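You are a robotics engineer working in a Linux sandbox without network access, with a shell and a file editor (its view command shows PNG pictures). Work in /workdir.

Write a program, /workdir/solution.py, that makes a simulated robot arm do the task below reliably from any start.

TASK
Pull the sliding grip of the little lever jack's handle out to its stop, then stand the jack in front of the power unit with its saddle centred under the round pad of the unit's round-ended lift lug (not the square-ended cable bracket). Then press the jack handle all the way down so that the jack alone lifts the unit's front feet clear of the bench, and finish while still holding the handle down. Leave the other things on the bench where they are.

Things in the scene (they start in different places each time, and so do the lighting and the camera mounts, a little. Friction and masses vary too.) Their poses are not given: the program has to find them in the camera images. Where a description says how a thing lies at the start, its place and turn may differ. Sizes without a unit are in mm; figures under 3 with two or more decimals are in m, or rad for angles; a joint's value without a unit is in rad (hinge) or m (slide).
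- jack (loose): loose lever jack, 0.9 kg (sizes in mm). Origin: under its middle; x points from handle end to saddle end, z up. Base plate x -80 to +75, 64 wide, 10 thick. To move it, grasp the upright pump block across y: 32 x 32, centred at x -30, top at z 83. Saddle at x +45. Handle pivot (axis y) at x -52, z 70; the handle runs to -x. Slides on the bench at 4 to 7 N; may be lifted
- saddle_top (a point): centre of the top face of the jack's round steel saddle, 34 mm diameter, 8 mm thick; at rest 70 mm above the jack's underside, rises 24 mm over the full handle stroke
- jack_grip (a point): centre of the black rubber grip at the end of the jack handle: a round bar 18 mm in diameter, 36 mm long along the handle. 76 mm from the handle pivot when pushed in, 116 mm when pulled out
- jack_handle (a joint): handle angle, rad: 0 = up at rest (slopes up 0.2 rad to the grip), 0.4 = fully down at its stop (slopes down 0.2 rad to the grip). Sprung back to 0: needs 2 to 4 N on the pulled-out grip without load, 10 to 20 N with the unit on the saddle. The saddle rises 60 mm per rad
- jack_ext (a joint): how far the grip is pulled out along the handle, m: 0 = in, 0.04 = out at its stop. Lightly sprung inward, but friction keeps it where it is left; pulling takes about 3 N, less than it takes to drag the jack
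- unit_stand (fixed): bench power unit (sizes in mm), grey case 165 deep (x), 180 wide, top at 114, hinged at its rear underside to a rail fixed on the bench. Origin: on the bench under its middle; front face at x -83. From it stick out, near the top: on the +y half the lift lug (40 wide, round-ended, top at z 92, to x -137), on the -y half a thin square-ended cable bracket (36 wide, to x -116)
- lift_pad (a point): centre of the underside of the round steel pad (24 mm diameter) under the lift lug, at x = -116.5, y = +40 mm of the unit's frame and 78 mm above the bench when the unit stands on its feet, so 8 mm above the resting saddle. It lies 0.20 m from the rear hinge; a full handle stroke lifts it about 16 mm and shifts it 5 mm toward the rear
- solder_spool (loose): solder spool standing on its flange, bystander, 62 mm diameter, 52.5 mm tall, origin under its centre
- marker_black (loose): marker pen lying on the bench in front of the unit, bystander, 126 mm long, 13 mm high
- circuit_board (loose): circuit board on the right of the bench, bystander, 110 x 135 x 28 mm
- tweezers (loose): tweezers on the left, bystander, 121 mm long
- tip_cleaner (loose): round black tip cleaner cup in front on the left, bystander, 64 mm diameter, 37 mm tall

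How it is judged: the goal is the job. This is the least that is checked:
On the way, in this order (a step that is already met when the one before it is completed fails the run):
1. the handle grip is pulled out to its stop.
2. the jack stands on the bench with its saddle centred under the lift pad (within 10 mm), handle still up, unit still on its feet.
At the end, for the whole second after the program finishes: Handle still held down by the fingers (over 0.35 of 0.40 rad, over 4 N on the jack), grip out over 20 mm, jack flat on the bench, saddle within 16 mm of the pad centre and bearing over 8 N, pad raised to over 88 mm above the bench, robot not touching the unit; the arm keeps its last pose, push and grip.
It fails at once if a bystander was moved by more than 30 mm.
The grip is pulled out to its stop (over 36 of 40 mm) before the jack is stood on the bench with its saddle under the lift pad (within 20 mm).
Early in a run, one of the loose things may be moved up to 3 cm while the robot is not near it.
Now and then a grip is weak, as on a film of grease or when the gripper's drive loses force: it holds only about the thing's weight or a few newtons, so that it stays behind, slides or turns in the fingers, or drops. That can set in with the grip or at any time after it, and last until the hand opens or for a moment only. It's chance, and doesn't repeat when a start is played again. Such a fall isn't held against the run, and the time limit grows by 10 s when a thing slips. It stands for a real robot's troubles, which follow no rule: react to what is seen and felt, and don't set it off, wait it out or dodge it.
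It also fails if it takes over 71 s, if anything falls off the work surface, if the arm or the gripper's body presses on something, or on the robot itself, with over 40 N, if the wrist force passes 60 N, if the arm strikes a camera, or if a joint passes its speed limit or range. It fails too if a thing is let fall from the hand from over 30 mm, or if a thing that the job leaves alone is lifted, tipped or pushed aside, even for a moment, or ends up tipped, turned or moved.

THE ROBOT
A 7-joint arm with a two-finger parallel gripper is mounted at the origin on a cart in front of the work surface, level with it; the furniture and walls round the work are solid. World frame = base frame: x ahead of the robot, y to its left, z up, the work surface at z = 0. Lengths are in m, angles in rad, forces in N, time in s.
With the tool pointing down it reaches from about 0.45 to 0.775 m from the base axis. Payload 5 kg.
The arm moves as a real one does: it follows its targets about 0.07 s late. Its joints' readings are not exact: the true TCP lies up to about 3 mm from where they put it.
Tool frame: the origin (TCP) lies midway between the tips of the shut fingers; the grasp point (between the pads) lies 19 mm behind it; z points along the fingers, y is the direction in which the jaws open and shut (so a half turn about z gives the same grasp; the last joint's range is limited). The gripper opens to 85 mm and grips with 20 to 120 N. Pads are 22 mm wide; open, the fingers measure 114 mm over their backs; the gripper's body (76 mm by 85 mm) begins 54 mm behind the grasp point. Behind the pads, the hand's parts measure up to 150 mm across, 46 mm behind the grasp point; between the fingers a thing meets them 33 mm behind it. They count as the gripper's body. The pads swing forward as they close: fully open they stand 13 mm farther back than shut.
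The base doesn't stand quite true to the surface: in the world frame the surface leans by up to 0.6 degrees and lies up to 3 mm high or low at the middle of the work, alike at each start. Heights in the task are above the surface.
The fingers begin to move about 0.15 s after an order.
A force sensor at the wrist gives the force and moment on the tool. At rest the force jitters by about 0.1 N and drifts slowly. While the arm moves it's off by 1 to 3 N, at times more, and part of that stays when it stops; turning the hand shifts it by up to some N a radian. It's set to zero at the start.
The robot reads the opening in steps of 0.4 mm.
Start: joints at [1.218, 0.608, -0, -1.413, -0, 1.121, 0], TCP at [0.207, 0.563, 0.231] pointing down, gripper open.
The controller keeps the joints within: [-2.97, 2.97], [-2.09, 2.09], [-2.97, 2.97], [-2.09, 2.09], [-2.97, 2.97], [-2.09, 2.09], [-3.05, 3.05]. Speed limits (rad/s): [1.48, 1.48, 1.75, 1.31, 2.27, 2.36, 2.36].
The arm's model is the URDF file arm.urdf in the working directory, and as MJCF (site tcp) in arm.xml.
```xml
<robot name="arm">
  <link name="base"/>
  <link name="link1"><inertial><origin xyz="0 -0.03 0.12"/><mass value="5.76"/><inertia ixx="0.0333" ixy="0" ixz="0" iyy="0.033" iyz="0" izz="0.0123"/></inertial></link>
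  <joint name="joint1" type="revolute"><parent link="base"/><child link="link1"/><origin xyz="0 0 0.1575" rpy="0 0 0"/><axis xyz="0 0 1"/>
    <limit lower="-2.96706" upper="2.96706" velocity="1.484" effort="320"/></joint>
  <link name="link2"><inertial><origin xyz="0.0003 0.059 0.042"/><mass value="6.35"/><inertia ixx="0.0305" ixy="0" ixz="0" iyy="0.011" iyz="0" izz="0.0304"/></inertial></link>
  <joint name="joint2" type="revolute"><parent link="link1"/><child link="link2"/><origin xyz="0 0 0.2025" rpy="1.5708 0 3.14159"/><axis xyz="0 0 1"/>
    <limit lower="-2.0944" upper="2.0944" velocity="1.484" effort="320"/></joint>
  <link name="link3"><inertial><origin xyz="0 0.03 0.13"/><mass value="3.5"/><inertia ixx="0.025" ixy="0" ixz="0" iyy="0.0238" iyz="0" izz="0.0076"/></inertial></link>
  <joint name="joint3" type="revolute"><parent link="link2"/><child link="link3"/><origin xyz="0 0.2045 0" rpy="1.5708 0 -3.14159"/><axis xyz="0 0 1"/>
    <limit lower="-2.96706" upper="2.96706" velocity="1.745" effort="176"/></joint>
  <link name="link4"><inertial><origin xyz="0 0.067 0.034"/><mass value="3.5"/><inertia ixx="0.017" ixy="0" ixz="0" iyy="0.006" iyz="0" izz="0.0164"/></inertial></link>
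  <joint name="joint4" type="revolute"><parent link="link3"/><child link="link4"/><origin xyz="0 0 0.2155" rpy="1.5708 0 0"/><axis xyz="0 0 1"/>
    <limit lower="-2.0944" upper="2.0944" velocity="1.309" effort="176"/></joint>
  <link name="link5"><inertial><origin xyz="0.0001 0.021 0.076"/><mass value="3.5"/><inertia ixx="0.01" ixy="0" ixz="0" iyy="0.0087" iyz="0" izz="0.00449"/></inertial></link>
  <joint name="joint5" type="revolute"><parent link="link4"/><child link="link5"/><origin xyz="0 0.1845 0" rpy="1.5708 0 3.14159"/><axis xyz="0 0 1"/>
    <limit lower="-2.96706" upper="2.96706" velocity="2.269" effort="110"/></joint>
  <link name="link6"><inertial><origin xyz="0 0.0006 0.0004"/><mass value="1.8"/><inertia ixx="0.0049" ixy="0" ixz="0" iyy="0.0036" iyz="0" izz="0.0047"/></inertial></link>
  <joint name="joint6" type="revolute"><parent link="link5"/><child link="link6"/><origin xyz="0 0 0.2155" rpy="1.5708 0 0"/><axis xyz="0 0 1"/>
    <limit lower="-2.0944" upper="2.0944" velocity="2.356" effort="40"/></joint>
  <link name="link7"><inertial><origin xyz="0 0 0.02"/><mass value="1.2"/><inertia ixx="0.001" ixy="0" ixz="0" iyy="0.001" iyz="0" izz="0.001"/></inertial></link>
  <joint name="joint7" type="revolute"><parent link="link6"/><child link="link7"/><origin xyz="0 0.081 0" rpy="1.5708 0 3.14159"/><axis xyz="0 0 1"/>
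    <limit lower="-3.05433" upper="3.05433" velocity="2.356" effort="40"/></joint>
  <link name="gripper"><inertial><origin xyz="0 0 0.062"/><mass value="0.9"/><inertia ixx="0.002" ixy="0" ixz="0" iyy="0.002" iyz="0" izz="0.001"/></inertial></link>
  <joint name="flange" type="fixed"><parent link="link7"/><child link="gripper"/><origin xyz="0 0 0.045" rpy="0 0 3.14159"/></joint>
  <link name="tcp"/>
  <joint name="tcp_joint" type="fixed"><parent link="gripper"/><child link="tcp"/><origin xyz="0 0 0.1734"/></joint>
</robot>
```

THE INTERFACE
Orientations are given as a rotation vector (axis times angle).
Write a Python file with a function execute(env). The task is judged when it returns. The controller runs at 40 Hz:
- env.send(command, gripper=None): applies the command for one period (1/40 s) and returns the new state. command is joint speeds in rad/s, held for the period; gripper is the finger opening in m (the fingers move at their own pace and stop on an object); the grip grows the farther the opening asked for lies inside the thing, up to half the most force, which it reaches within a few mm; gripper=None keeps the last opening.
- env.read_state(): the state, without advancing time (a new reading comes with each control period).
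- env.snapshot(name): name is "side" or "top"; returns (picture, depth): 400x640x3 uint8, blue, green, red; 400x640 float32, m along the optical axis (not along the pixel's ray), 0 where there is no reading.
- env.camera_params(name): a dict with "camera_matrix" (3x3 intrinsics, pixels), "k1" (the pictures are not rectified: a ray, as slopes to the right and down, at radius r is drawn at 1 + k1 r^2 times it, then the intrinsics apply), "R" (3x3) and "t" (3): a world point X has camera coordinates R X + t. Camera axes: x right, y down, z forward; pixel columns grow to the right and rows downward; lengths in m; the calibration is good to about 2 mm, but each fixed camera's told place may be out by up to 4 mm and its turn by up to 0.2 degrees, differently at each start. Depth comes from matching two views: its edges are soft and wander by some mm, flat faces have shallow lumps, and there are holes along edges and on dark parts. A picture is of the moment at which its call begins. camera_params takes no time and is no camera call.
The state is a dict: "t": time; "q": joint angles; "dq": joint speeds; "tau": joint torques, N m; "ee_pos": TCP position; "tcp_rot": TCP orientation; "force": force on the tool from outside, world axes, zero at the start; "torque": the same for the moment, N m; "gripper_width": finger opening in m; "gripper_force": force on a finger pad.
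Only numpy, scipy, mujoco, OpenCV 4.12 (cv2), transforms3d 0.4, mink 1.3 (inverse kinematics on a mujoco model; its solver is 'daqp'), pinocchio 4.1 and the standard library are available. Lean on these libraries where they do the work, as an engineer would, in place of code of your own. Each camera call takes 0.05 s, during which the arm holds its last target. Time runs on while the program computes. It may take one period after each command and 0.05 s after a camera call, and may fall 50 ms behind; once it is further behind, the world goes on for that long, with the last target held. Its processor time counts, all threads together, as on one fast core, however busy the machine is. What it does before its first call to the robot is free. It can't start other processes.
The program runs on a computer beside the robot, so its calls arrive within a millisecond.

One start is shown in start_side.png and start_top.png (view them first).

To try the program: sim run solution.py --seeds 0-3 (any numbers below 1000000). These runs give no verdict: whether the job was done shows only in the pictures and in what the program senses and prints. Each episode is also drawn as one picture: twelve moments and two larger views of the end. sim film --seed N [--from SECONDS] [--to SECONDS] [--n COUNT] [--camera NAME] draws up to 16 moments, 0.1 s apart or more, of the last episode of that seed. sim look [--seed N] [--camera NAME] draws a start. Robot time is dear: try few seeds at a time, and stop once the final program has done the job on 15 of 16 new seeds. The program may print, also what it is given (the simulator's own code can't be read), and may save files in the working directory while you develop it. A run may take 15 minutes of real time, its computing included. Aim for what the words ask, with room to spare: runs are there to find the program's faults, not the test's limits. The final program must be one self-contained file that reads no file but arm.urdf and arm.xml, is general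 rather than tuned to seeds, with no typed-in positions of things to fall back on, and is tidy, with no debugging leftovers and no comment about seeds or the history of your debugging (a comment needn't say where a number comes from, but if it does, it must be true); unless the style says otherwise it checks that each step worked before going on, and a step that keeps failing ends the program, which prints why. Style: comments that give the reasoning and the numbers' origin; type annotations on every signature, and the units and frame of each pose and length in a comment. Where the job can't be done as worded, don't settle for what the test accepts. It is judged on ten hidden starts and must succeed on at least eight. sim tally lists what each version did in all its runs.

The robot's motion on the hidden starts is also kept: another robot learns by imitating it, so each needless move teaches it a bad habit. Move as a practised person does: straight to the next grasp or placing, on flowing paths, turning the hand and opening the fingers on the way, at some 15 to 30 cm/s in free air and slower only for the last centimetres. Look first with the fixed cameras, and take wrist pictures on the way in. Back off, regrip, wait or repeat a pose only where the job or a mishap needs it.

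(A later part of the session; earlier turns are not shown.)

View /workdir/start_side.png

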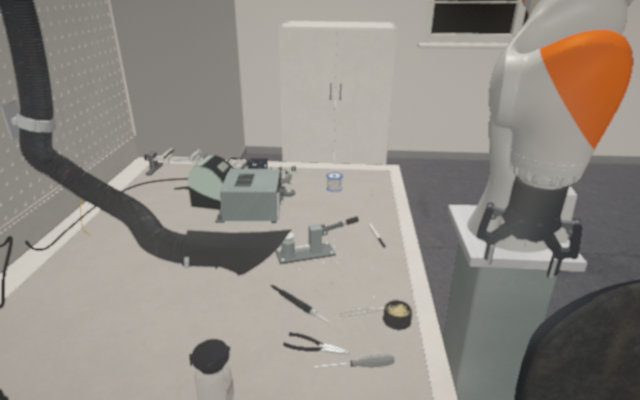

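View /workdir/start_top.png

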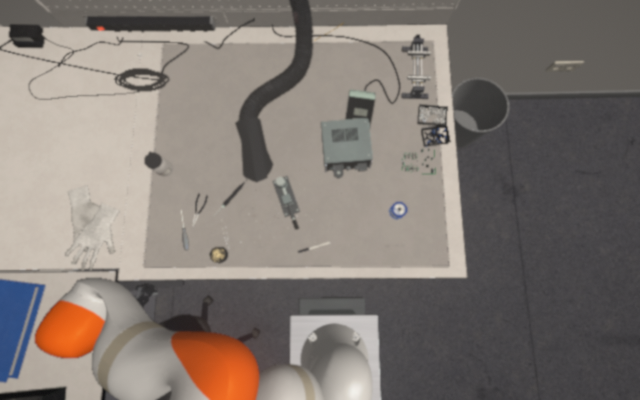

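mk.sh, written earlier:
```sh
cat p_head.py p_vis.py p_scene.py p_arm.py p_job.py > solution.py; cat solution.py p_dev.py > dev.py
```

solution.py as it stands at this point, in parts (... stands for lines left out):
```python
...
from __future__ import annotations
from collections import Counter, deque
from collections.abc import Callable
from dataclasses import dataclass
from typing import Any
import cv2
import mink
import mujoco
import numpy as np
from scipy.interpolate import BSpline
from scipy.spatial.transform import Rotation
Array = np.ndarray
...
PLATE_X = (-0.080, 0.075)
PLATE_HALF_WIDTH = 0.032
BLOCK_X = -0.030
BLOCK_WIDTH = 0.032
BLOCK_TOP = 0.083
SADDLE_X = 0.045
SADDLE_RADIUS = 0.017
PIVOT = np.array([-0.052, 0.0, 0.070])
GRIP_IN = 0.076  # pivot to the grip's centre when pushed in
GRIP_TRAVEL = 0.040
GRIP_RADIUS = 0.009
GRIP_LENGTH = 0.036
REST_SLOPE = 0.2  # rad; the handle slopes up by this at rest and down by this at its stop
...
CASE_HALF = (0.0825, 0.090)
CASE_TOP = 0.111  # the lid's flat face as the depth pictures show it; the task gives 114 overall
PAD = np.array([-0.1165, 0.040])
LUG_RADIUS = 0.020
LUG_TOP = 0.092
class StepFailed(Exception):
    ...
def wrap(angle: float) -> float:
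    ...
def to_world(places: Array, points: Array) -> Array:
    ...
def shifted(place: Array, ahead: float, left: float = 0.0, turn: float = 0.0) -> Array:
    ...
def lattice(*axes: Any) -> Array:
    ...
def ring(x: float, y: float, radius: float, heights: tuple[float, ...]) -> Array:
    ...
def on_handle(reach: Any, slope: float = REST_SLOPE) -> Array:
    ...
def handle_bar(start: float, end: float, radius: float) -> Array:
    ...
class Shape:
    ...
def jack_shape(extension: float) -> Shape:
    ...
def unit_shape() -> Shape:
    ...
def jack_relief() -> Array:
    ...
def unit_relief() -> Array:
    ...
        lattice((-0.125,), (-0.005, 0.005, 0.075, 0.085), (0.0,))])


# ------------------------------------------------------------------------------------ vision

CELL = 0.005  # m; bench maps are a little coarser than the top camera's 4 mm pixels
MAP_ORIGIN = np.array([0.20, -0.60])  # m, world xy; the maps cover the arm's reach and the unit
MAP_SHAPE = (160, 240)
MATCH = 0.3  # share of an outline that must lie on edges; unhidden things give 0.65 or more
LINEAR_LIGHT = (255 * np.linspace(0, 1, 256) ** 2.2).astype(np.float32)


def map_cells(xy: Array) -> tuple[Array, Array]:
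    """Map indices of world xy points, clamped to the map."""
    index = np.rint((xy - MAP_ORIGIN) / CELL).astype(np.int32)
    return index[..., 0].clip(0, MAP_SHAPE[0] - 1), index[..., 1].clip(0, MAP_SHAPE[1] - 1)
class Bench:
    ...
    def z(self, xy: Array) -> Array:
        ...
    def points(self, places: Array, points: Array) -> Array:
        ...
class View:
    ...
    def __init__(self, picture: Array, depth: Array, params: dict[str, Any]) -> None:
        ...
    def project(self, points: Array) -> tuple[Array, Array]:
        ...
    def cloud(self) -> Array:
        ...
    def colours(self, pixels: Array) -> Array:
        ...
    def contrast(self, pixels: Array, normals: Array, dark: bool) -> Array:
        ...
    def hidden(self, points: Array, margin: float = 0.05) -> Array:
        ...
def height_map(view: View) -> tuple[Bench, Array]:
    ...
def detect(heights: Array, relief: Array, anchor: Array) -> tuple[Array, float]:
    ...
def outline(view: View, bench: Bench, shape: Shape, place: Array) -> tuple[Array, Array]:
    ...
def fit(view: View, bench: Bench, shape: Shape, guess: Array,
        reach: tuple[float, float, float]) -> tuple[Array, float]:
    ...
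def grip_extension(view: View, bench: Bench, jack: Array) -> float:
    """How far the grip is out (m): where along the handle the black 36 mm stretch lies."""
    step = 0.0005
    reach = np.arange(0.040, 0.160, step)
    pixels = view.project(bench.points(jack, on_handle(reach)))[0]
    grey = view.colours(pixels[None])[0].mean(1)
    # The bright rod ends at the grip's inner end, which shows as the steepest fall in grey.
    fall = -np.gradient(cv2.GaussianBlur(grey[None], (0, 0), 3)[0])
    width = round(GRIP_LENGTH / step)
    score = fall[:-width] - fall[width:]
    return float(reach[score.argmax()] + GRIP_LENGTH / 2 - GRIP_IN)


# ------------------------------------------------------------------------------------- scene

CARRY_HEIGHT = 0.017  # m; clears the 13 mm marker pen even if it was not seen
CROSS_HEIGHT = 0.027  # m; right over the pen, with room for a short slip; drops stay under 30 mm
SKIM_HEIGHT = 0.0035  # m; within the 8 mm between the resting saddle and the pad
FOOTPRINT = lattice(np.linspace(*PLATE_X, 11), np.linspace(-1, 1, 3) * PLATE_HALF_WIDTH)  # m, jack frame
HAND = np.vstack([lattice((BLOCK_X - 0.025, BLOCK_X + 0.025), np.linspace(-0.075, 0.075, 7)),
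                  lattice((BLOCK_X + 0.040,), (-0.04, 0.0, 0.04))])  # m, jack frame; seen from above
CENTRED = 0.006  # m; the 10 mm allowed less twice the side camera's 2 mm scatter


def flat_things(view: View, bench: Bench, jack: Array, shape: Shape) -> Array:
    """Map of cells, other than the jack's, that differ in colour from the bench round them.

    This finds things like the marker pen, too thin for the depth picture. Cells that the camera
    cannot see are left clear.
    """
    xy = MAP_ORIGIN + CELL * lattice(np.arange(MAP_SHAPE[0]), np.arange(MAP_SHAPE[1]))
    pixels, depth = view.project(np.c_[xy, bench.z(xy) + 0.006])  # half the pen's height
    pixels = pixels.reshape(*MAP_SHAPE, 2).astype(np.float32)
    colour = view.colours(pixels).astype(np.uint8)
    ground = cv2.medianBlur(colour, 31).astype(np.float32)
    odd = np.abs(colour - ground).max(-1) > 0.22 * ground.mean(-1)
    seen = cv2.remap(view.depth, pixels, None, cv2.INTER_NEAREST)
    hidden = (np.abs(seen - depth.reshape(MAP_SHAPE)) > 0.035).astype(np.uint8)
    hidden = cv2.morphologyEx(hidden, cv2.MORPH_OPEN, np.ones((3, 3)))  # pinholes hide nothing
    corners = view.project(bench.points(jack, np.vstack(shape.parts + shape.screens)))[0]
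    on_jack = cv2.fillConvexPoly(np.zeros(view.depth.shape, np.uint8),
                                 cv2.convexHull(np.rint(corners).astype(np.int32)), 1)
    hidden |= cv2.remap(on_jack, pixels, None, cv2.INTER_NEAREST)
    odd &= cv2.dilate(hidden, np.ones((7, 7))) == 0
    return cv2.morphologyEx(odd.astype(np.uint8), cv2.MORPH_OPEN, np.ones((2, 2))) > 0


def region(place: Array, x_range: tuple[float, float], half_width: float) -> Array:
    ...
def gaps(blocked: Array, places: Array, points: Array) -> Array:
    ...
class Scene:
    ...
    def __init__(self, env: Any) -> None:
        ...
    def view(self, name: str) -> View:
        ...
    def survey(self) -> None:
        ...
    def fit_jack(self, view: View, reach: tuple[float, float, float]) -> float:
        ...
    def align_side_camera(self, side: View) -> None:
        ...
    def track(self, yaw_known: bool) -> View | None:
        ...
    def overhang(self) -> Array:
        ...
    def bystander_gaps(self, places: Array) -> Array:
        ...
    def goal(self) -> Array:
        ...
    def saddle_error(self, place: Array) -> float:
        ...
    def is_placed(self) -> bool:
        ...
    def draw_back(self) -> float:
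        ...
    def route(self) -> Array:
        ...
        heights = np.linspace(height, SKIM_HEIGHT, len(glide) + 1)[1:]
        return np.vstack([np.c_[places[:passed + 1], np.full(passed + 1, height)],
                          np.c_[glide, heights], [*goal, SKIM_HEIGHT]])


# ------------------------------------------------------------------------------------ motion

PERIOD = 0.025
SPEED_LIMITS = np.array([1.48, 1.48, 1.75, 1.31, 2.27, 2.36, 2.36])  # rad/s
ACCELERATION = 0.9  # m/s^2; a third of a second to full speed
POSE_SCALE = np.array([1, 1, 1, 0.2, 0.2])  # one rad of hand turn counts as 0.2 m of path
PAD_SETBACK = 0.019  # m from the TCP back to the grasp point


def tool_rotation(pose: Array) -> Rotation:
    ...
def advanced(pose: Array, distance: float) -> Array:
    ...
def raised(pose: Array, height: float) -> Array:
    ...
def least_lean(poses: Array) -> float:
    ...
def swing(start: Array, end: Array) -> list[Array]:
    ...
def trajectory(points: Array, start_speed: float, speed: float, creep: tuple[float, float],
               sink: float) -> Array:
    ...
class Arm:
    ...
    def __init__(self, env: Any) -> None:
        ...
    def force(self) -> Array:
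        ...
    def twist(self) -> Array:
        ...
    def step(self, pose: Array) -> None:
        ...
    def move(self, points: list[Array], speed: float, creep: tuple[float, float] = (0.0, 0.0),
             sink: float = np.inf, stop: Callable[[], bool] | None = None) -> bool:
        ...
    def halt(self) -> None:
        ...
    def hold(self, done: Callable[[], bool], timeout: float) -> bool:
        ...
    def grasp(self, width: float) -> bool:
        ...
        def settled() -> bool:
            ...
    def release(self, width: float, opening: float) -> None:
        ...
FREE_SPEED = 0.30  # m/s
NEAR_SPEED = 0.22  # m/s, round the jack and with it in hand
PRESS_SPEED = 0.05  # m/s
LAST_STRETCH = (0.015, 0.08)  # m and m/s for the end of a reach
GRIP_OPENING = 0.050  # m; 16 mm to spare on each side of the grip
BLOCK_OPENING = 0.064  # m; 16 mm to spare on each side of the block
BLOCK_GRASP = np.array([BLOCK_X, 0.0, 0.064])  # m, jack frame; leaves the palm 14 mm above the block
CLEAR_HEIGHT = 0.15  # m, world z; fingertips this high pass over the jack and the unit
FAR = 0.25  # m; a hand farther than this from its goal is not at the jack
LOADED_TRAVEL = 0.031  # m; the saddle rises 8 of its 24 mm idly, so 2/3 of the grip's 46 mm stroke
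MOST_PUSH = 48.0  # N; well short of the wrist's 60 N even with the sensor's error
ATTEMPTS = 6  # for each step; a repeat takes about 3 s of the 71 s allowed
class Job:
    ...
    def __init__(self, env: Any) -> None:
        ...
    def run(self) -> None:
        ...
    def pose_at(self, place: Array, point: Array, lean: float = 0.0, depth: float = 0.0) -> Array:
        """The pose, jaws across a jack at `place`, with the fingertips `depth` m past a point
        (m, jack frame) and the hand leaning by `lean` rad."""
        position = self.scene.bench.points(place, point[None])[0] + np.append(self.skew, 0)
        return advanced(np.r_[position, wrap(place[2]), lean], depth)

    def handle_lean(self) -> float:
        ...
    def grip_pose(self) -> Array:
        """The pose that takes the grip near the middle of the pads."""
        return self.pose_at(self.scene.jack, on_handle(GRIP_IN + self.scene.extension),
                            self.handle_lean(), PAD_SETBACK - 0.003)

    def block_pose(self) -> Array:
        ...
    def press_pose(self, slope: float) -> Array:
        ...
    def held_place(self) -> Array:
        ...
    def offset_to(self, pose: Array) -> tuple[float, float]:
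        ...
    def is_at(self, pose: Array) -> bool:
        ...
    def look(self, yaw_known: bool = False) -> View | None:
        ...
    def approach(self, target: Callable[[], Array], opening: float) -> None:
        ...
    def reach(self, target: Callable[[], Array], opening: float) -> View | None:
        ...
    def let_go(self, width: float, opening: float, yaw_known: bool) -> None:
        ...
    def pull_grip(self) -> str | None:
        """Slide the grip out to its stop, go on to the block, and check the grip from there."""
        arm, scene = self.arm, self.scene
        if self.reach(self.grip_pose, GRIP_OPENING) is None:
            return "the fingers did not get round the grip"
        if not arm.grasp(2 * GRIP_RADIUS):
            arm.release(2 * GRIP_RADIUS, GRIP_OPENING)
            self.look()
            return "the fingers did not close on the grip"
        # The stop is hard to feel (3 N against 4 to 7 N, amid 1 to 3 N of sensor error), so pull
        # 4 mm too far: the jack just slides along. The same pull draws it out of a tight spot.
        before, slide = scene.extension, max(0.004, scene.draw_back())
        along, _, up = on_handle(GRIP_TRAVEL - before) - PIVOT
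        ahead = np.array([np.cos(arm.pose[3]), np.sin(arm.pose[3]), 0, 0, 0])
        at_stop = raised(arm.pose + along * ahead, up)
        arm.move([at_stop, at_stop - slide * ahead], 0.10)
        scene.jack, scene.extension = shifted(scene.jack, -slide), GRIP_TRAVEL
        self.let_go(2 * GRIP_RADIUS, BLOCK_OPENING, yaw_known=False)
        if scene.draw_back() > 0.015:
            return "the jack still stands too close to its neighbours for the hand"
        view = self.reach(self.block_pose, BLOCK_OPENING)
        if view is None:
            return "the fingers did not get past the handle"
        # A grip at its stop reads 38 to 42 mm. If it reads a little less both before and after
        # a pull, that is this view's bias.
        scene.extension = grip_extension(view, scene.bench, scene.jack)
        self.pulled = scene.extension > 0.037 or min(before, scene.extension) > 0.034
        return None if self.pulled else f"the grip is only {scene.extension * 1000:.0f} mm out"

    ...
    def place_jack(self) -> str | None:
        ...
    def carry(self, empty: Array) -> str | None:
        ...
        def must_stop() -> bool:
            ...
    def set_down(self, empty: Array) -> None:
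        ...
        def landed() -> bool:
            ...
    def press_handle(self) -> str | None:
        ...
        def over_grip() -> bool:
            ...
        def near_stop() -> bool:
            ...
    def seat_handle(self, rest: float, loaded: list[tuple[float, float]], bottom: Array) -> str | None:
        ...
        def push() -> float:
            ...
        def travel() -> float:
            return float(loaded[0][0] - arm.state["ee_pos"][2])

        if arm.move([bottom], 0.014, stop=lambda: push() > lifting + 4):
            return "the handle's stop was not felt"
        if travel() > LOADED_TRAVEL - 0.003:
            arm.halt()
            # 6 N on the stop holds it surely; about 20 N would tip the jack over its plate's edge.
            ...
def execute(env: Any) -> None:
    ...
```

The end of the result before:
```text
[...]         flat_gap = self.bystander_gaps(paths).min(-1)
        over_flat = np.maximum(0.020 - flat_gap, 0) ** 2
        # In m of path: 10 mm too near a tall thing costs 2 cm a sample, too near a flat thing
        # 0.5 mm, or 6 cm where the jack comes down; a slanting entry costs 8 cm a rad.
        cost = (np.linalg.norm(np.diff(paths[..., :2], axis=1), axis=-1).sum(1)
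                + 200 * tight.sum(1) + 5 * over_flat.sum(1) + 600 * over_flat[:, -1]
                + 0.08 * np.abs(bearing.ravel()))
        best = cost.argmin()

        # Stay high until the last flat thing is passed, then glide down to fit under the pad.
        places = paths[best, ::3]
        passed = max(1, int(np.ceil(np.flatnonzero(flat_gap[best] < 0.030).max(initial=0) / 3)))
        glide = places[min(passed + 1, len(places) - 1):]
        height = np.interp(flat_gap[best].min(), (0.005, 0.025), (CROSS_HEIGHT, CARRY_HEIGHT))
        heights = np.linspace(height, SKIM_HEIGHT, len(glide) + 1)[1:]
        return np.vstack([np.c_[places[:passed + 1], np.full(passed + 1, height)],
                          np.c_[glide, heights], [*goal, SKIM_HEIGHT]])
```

```bash
cd /workdir; python3 - <<'E'
s=open("p_vis.py").read()
s=s.replace("    reach = np.arange(0.040, 0.160, step)\n","    margin = GRIP_LENGTH / 2 + 0.008  # half the grip, and room for error in the jack's place\n    reach = np.arange(GRIP_IN - margin, GRIP_IN + GRIP_TRAVEL + margin, step)\n")
s=s.replace("    return float(reach[score.argmax()] + GRIP_LENGTH / 2 - GRIP_IN)","    return float(np.clip(reach[score.argmax()] + GRIP_LENGTH / 2 - GRIP_IN, 0, GRIP_TRAVEL))")
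s=s.replace("    # The bright rod ends at the grip's inner end, which shows as the steepest fall in grey.\n","    # Grey falls steeply where the bright rod enters the grip, and rises again at the grip's end.\n")
open("p_vis.py","w").write(s)
s=open("p_job.py").read()
s=s.replace("A grip at its stop reads 38 to 42 mm. If it reads a little less both before and after\n        # a pull, that is this view's bias.","The picture tells this to about 2 mm. A reading a little short of the stop both before\n        # and after a pull is that view's bias.")
open("p_job.py","w").write(s)
E
sh mk.sh; awk 'length>100{print NR": "$0}' solution.py; which black ruff pyflakes; python3 - <<'E'
import pickle,glob,numpy as np
exec(open("t6.py").read().split("tiles=[]")[0])
T=[];seen=set()
for f in sorted(glob.glob("data/r_*")):
    o=pickle.load(open(f,"rb"));k=round(float(o["par"]["top"]["t"][0]),6)
    t0=[s["t"] for s in o["log"] if abs(s["gripper_width"]-.0313)<.001 and s["gripper_force"]>40]
    if k in seen or len(t0)<9: continue
    seen.add(k);sc=Scene(E(o))
    s0=[s for s in o["log"] if s["t"]==t0[2]][0];x=Rotation.from_rotvec(s0["tcp_rot"]).apply([1,0,0]);sc.jack=shifted(np.r_[s0["ee_pos"][:2],np.arctan2(x[1],x[0])],.03)
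    p=[p for p in o["pics"] if p[0]>t0[0]][0]
    f2=flat_things(View(*p[2],sc.params["side"]),sc.bench,sc.jack,jack_shape(.04))
    im=np.full((*MAP_SHAPE,3),255,np.uint8);im[f2]=(0,220,0);im[sc.flat]=(0,160,255);im[sc.tall]=(90,90,90)
    sc.flat|=f2;im=cv2.resize(im,None,fx=3,fy=3,interpolation=cv2.INTER_NEAREST)
    for q in sc.route():
        w=(to_world(q[:3],lattice(PLATE_X,(-.032,.032))[[0,1,3,2]])-MAP_ORIGIN)/CELL*3+1
        cv2.polylines(im,[w[:,::-1].astype(np.int32)],True,(255,100,0))
    T.append(im[::-1,::-1][150:-30,120:-100])
while len(T)%4: T.append(T[0]*0)
cv2.imwrite("v.png",np.vstack([np.hstack(T[i:i+4]) for i in range(0,len(T),4)]))
E
```

View /workdir/v.png

```text
228:         """Which world points (n, 3) have something over `margin` m nearer in or beside their pixel."""
320:         jacobian = np.c_[((pixels[1:] - pixels[0]) * normals).sum(-1).T / 1e-4, np.ones(len(points))]
352: FOOTPRINT = lattice(np.linspace(*PLATE_X, 11), np.linspace(-1, 1, 3) * PLATE_HALF_WIDTH)  # m, jack frame
354:                   lattice((BLOCK_X + 0.040,), (-0.04, 0.0, 0.04))])  # m, jack frame; seen from above
389:     """Distance (m) to the nearest blocked map cell from a thing's own points, at each of its places."""
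448:         is aligned on the jack and the unit, it can follow the jack while the arm hides it from above.
481:         """Distance (m) from each `FOOTPRINT` point to anything but the unit, for each of `places`."""
504:         """Distance (m) in the bench plane from the saddle of a jack at `place` to the pad's centre."""
529:         if self.saddle_error(self.jack) < stand_off:  # already at the lug, so there is no room to lift it
534:         bearing, early, late, delay = lattice(np.linspace(-1.05, 1.05, 7), (0, 0.03, 0.06, 0.1, 0.15),
650:         self.joints = mink.Configuration(model, np.array(self.state["q"]))  # the controller's target
706:         for pose in trajectory(np.array([self.pose, *lead, *points]), start_speed, speed, creep, sink):
742:         """Open the fingers to `opening` m; returns once they are clear of a thing `width` m thick."""
756: BLOCK_GRASP = np.array([BLOCK_X, 0.0, 0.064])  # m, jack frame; leaves the palm 14 mm above the block
826:         return self.pose_at(self.scene.jack, top + 0.011 * np.array([-np.cos(lean), 0, np.sin(lean)]), lean)
839:         """Whether closing the fingers here is as good as at `pose`; they centre the jack themselves."""
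999:             return trouble is not None and self.scene.bystander_gaps(self.held_place()).min() > 0.010
1038:         arm.move([*via, raised(touch, 0.012), touch], NEAR_SPEED, (0.008, PRESS_SPEED), stop=over_grip)
1061:     def seat_handle(self, rest: float, loaded: list[tuple[float, float]], bottom: Array) -> str | None:
1096:               f"{lifting:.0f} N lifted the unit over {travel() * 1000:.0f} mm of the grip's travel; "
/bin/pyflakes
which: no black in (/usr/local/sbin:/usr/local/bin:/usr/sbin:/usr/bin:/sbin:/bin)
which: no ruff in (/usr/local/sbin:/usr/local/bin:/usr/sbin:/usr/bin:/sbin:/bin)
```

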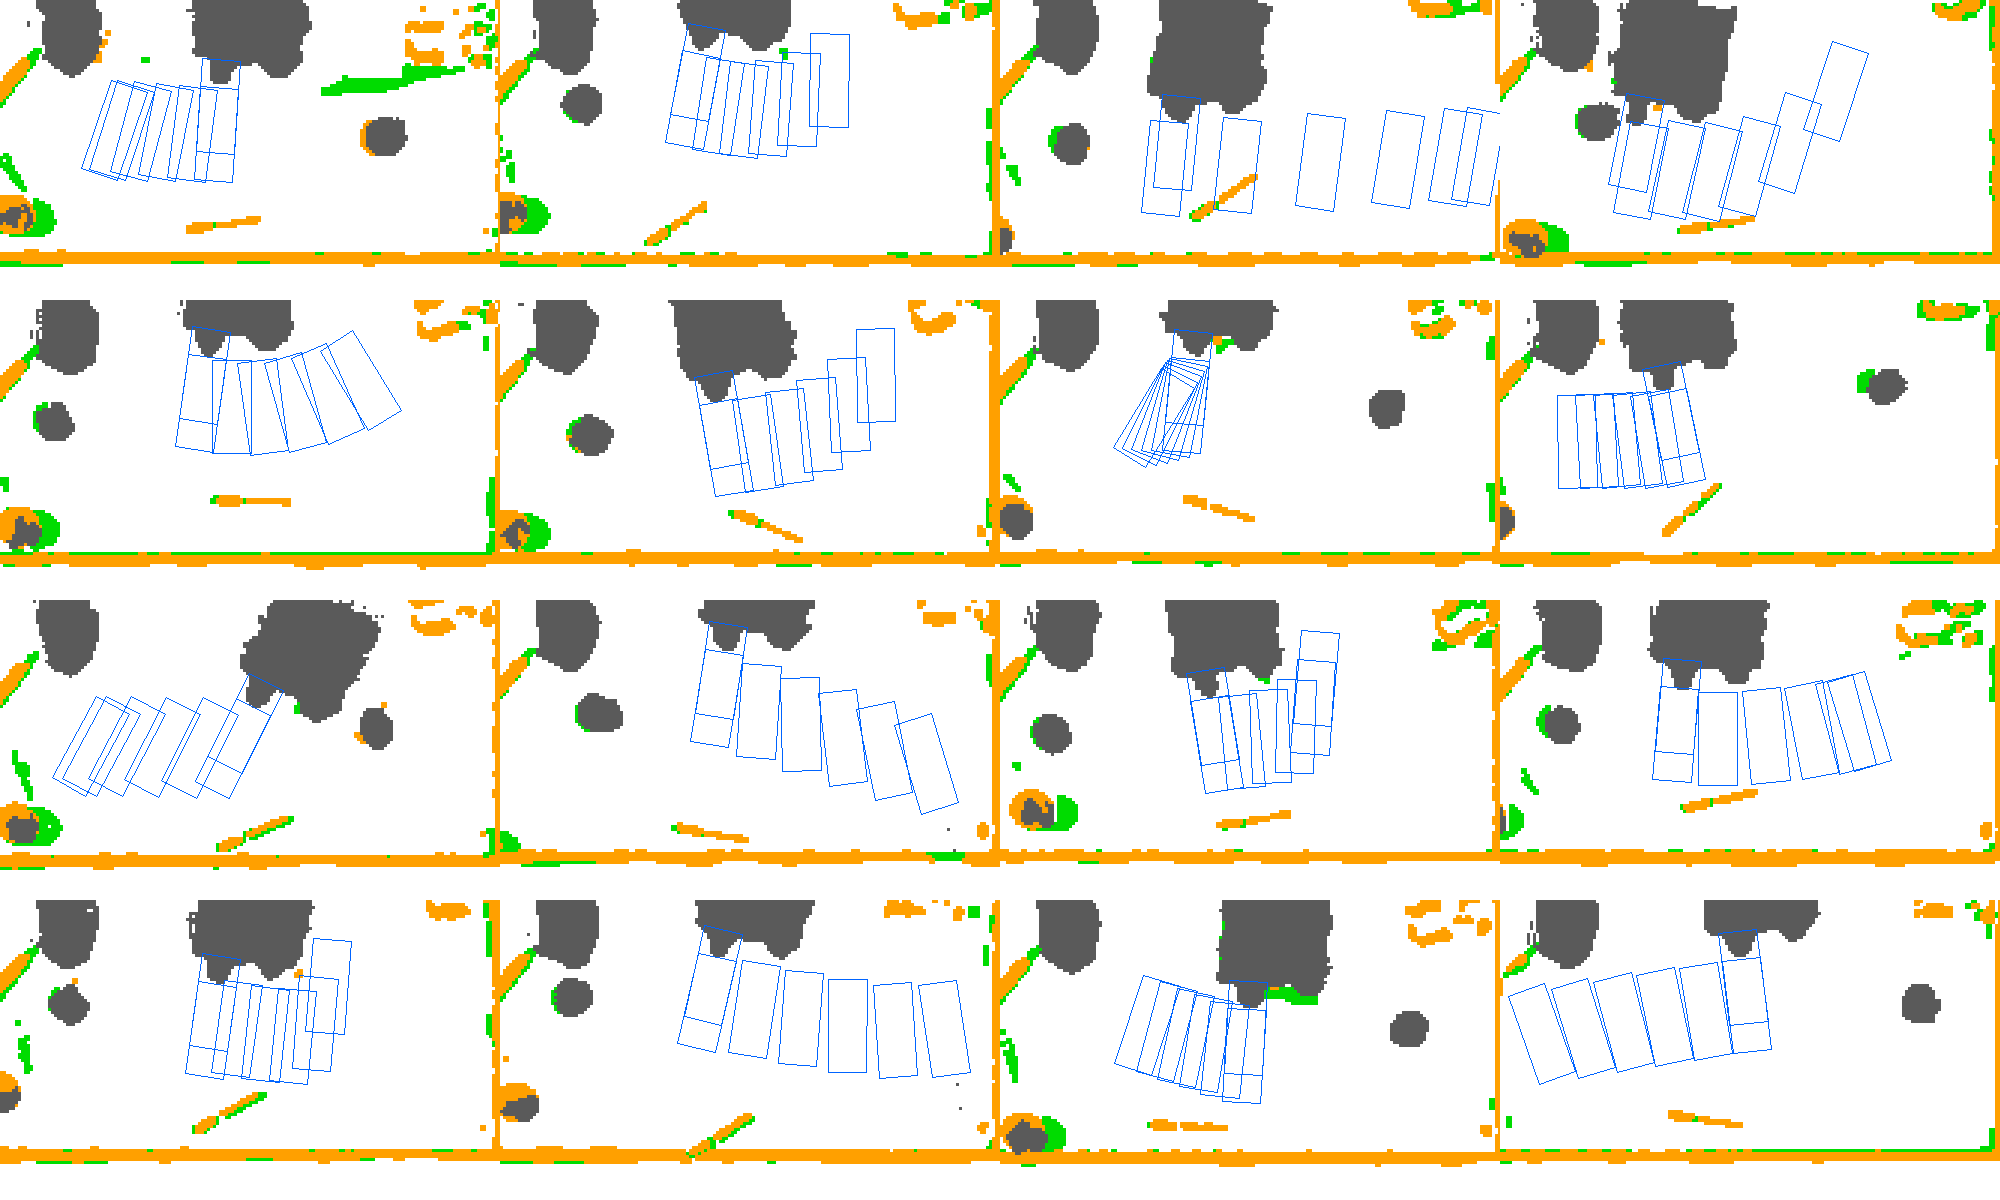

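```bash
cd /workdir; python3 - <<'E'
s=open("solution.py").read()
def R(a,b):
    global s
    assert s.count(a)==1,(s.count(a),a)
    s=s.replace(a,b)
R('''    colour = view.colours(pixels).astype(np.uint8)
    ground = cv2.medianBlur(colour, 31).astype(np.float32)
    odd = np.abs(colour - ground).max(-1) > 0.22 * ground.mean(-1)
''','')
R('''    odd &= cv2.dilate(hidden, np.ones((7, 7))) == 0
''','''    hidden = cv2.dilate(hidden, np.ones((7, 7))) > 0
    colour = view.colours(pixels).astype(np.uint8)
    colour[hidden] = np.median(colour[~hidden], 0)
    ground = cv2.medianBlur(colour, 31).astype(np.float32)  # 155 mm across, longer than the pen
    odd = (np.abs(colour - ground).max(-1) > 0.22 * ground.mean(-1)) & ~hidden
''')
R("Which world points (n, 3) have something over `margin` m nearer in or beside their pixel.","Which world points (n, 3) have something over `margin` m nearer at their pixel.")
R('''        jacobian = np.c_[((pixels[1:] - pixels[0]) * normals).sum(-1).T / 1e-4, np.ones(len(points))]
''','''        motion = ((pixels[1:] - pixels[0]) * normals).sum(-1).T / 1e-4
        jacobian = np.c_[motion, np.ones(len(points))]
''')
R('''FOOTPRINT = lattice(np.linspace(*PLATE_X, 11), np.linspace(-1, 1, 3) * PLATE_HALF_WIDTH)  # m, jack frame
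HAND = np.vstack([lattice((BLOCK_X - 0.025, BLOCK_X + 0.025), np.linspace(-0.075, 0.075, 7)),
                  lattice((BLOCK_X + 0.040,), (-0.04, 0.0, 0.04))])  # m, jack frame; seen from above
CENTRED = 0.006  # m; the 10 mm allowed less twice the side camera's 2 mm scatter
''','''CENTRED = 0.006  # m; the 10 mm allowed less twice the side camera's 2 mm scatter
# Seen from above (m, jack frame): the plate, and the 150 mm wide hand when it holds the block.
FOOTPRINT = lattice(np.linspace(*PLATE_X, 11), (-PLATE_HALF_WIDTH, 0.0, PLATE_HALF_WIDTH))
HAND = np.vstack([lattice((BLOCK_X - 0.025, BLOCK_X + 0.025), np.linspace(-0.075, 0.075, 7)),
                  lattice((BLOCK_X + 0.040,), (-0.04, 0.0, 0.04))])
''')
R("Distance (m) to the nearest blocked map cell from a thing's own points, at each of its places.","Distance (m) from a thing's own points to the nearest blocked cell, for each place.")
R('''Once it
        is aligned on the jack and the unit, it can follow the jack while the arm hides it from above.''','''Once
        aligned on the jack and the unit, it can follow the jack while the arm hides it from above.''')
R("Distance (m) from each `FOOTPRINT` point to anything but the unit, for each of `places`.","Distance (m) from each `FOOTPRINT` point to anything but the unit, for each place.")
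R("Distance (m) in the bench plane from the saddle of a jack at `place` to the pad's centre.","Level distance (m) from the saddle of a jack at `place` to the pad's centre.")
R("  # already at the lug, so there is no room to lift it","  # at the lug there is no room to lift it")
R('''        bearing, early, late, delay = lattice(np.linspace(-1.05, 1.05, 7), (0, 0.03, 0.06, 0.1, 0.15),
                                              (0, 0.03, 0.06), (0, 1)).T[..., None, None]''','''        family = lattice(np.linspace(-1.05, 1.05, 7), (0, 0.03, 0.06, 0.1, 0.15),
                         (0, 0.03, 0.06), (0, 1))
        bearing, early, late, delay = family.T[..., None, None]''')
R("  # the controller's target","  # the target sent")
R('''        for pose in trajectory(np.array([self.pose, *lead, *points]), start_speed, speed, creep, sink):''','''        polyline = np.array([self.pose, *lead, *points])
        for pose in trajectory(polyline, start_speed, speed, creep, sink):''')
R("Open the fingers to `opening` m; returns once they are clear of a thing `width` m thick.","Open the fingers to `opening` m; returns once they clear a thing `width` m thick.")
R("# m, jack frame; leaves the palm 14 mm above the block","# m, jack frame; the palm is 14 mm above the block")
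R('''        return self.pose_at(self.scene.jack, top + 0.011 * np.array([-np.cos(lean), 0, np.sin(lean)]), lean)''','''        edge_to_tcp = 0.011 * np.array([-np.cos(lean), 0, np.sin(lean)])
        return self.pose_at(self.scene.jack, top + edge_to_tcp, lean)''')
R("Whether closing the fingers here is as good as at `pose`; they centre the jack themselves.","Whether closing the fingers here is as good as at `pose`; they centre the jack.")
R('''            return trouble is not None and self.scene.bystander_gaps(self.held_place()).min() > 0.010''','''            return bool(trouble) and self.scene.bystander_gaps(self.held_place()).min() > 0.010''')
R('''(0.008, PRESS_SPEED), stop=over_grip)''','''(0.008, PRESS_SPEED),
                 stop=over_grip)''')
R('''loaded: list[tuple[float, float]], bottom: Array) -> str | None:''','''loaded: list[tuple[float, float]],
                    bottom: Array) -> str | None:''')
R('''mm of the grip's travel; "''','''mm of grip travel; "''')
R("about 20 N would tip the jack over its plate's edge.","some 20 N could tip the jack over its plate's edge.")
R('''    """The pose''' if False else "LINEAR_LIGHT = (255 * np.linspace(0, 1, 256) ** 2.2).astype(np.float32)","LINEAR_LIGHT = (255 * np.linspace(0, 1, 256) ** 2.2).astype(np.float32)  # undoes a gamma of 2.2")
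R("PERIOD = 0.025\n","PERIOD = 0.025  # s\n")
R("MAP_SHAPE = (160, 240)\n","MAP_SHAPE = (160, 240)  # cells along world x and y\n")
open("solution.py","w").write(s)
E
echo 'cat solution.py p_dev.py > dev.py' > mk.sh; awk 'length>100{print NR": "$0}' solution.py; pyflakes solution.py; sim run solution.py --seeds 200-207
```

```text
seed 200: ran (14.06 s, 0.13 s of it while the program computed)
  peaks (forces smoothed over 0.04 s; joint_speed as a share of its limit): {'wrist_N': 48.73, 'joint_speed': 0.39}
  printed:
    9.9 s, standing the jack under the pad: the jack shifted in the fingers
    Stopped: something blocks the unit: 48 N leave the handle 7 mm short of its stop
seed 201: ran (17.52 s)
  peaks (forces smoothed over 0.04 s; joint_speed as a share of its limit): {'wrist_N': 20.74, 'joint_speed': 0.42}
  printed:
    6.8 s, pulling the grip out: the grip is only 4 mm out
    Done at 16.2 s: saddle 2.3 mm off centre; 14 N lifted the unit over 32 mm of grip travel; holding with 19 N.
seed 202: ran (14.65 s)
  peaks (forces smoothed over 0.04 s; joint_speed as a share of its limit): {'wrist_N': 22.62, 'joint_speed': 0.45}
  printed:
    Done at 13.3 s: saddle 3.9 mm off centre; 17 N lifted the unit over 31 mm of grip travel; holding with 22 N.
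seed 203: ran (12.27 s, 0.12 s of it while the program computed)
  peaks (forces smoothed over 0.04 s; joint_speed as a share of its limit): {'wrist_N': 47.2, 'joint_speed': 0.45}
  printed:
    Stopped: something blocks the unit: 48 N leave the handle 3 mm short of its stop
seed 204: ran (12.9 s, 0.07 s of it while the program computed)
  peaks (forces smoothed over 0.04 s; joint_speed as a share of its limit): {'wrist_N': 23.08, 'joint_speed': 0.42}
  printed:
    Done at 11.6 s: saddle 2.3 mm off centre; 16 N lifted the unit over 31 mm of grip travel; holding with 22 N.
seed 205: ran (12.7 s, 0.07 s of it while the program computed)
  peaks (forces smoothed over 0.04 s; joint_speed as a share of its limit): {'wrist_N': 21.24, 'joint_speed': 0.43}
  printed:
    Done at 11.4 s: saddle 2.7 mm off centre; 15 N lifted the unit over 32 mm of grip travel; holding with 20 N.
seed 206: ran (13.69 s, 0.07 s of it while the program computed)
  peaks (forces smoothed over 0.04 s; joint_speed as a share of its limit): {'wrist_N': 20.48, 'joint_speed': 0.51}
  printed:
    Done at 12.4 s: saddle 3.3 mm off centre; 14 N lifted the unit over 32 mm of grip travel; holding with 19 N.
seed 207: ran (14.98 s, 0.06 s of it while the program computed)
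  peaks (forces smoothed over 0.04 s; joint_speed as a share of its limit): {'wrist_N': 20.44, 'joint_speed': 0.44}
  printed:
    Done at 13.7 s: saddle 4.2 mm off centre; 13 N lifted the unit over 33 mm of grip travel; holding with 18 N.
seed 200 drawn, picture: /workdir/pics/film_46_200.png
seed 201 drawn, picture: /workdir/pics/film_46_201.png
seed 202 drawn, picture: /workdir/pics/film_46_202.png
seed 203 drawn, picture: /workdir/pics/film_46_203.png
seed 204 drawn, picture: /workdir/pics/film_46_204.png
seed 205 drawn, picture: /workdir/pics/film_46_205.png
seed 206 drawn, picture: /workdir/pics/film_46_206.png
seed 207 drawn, picture: /workdir/pics/film_46_207.png
8 run
```

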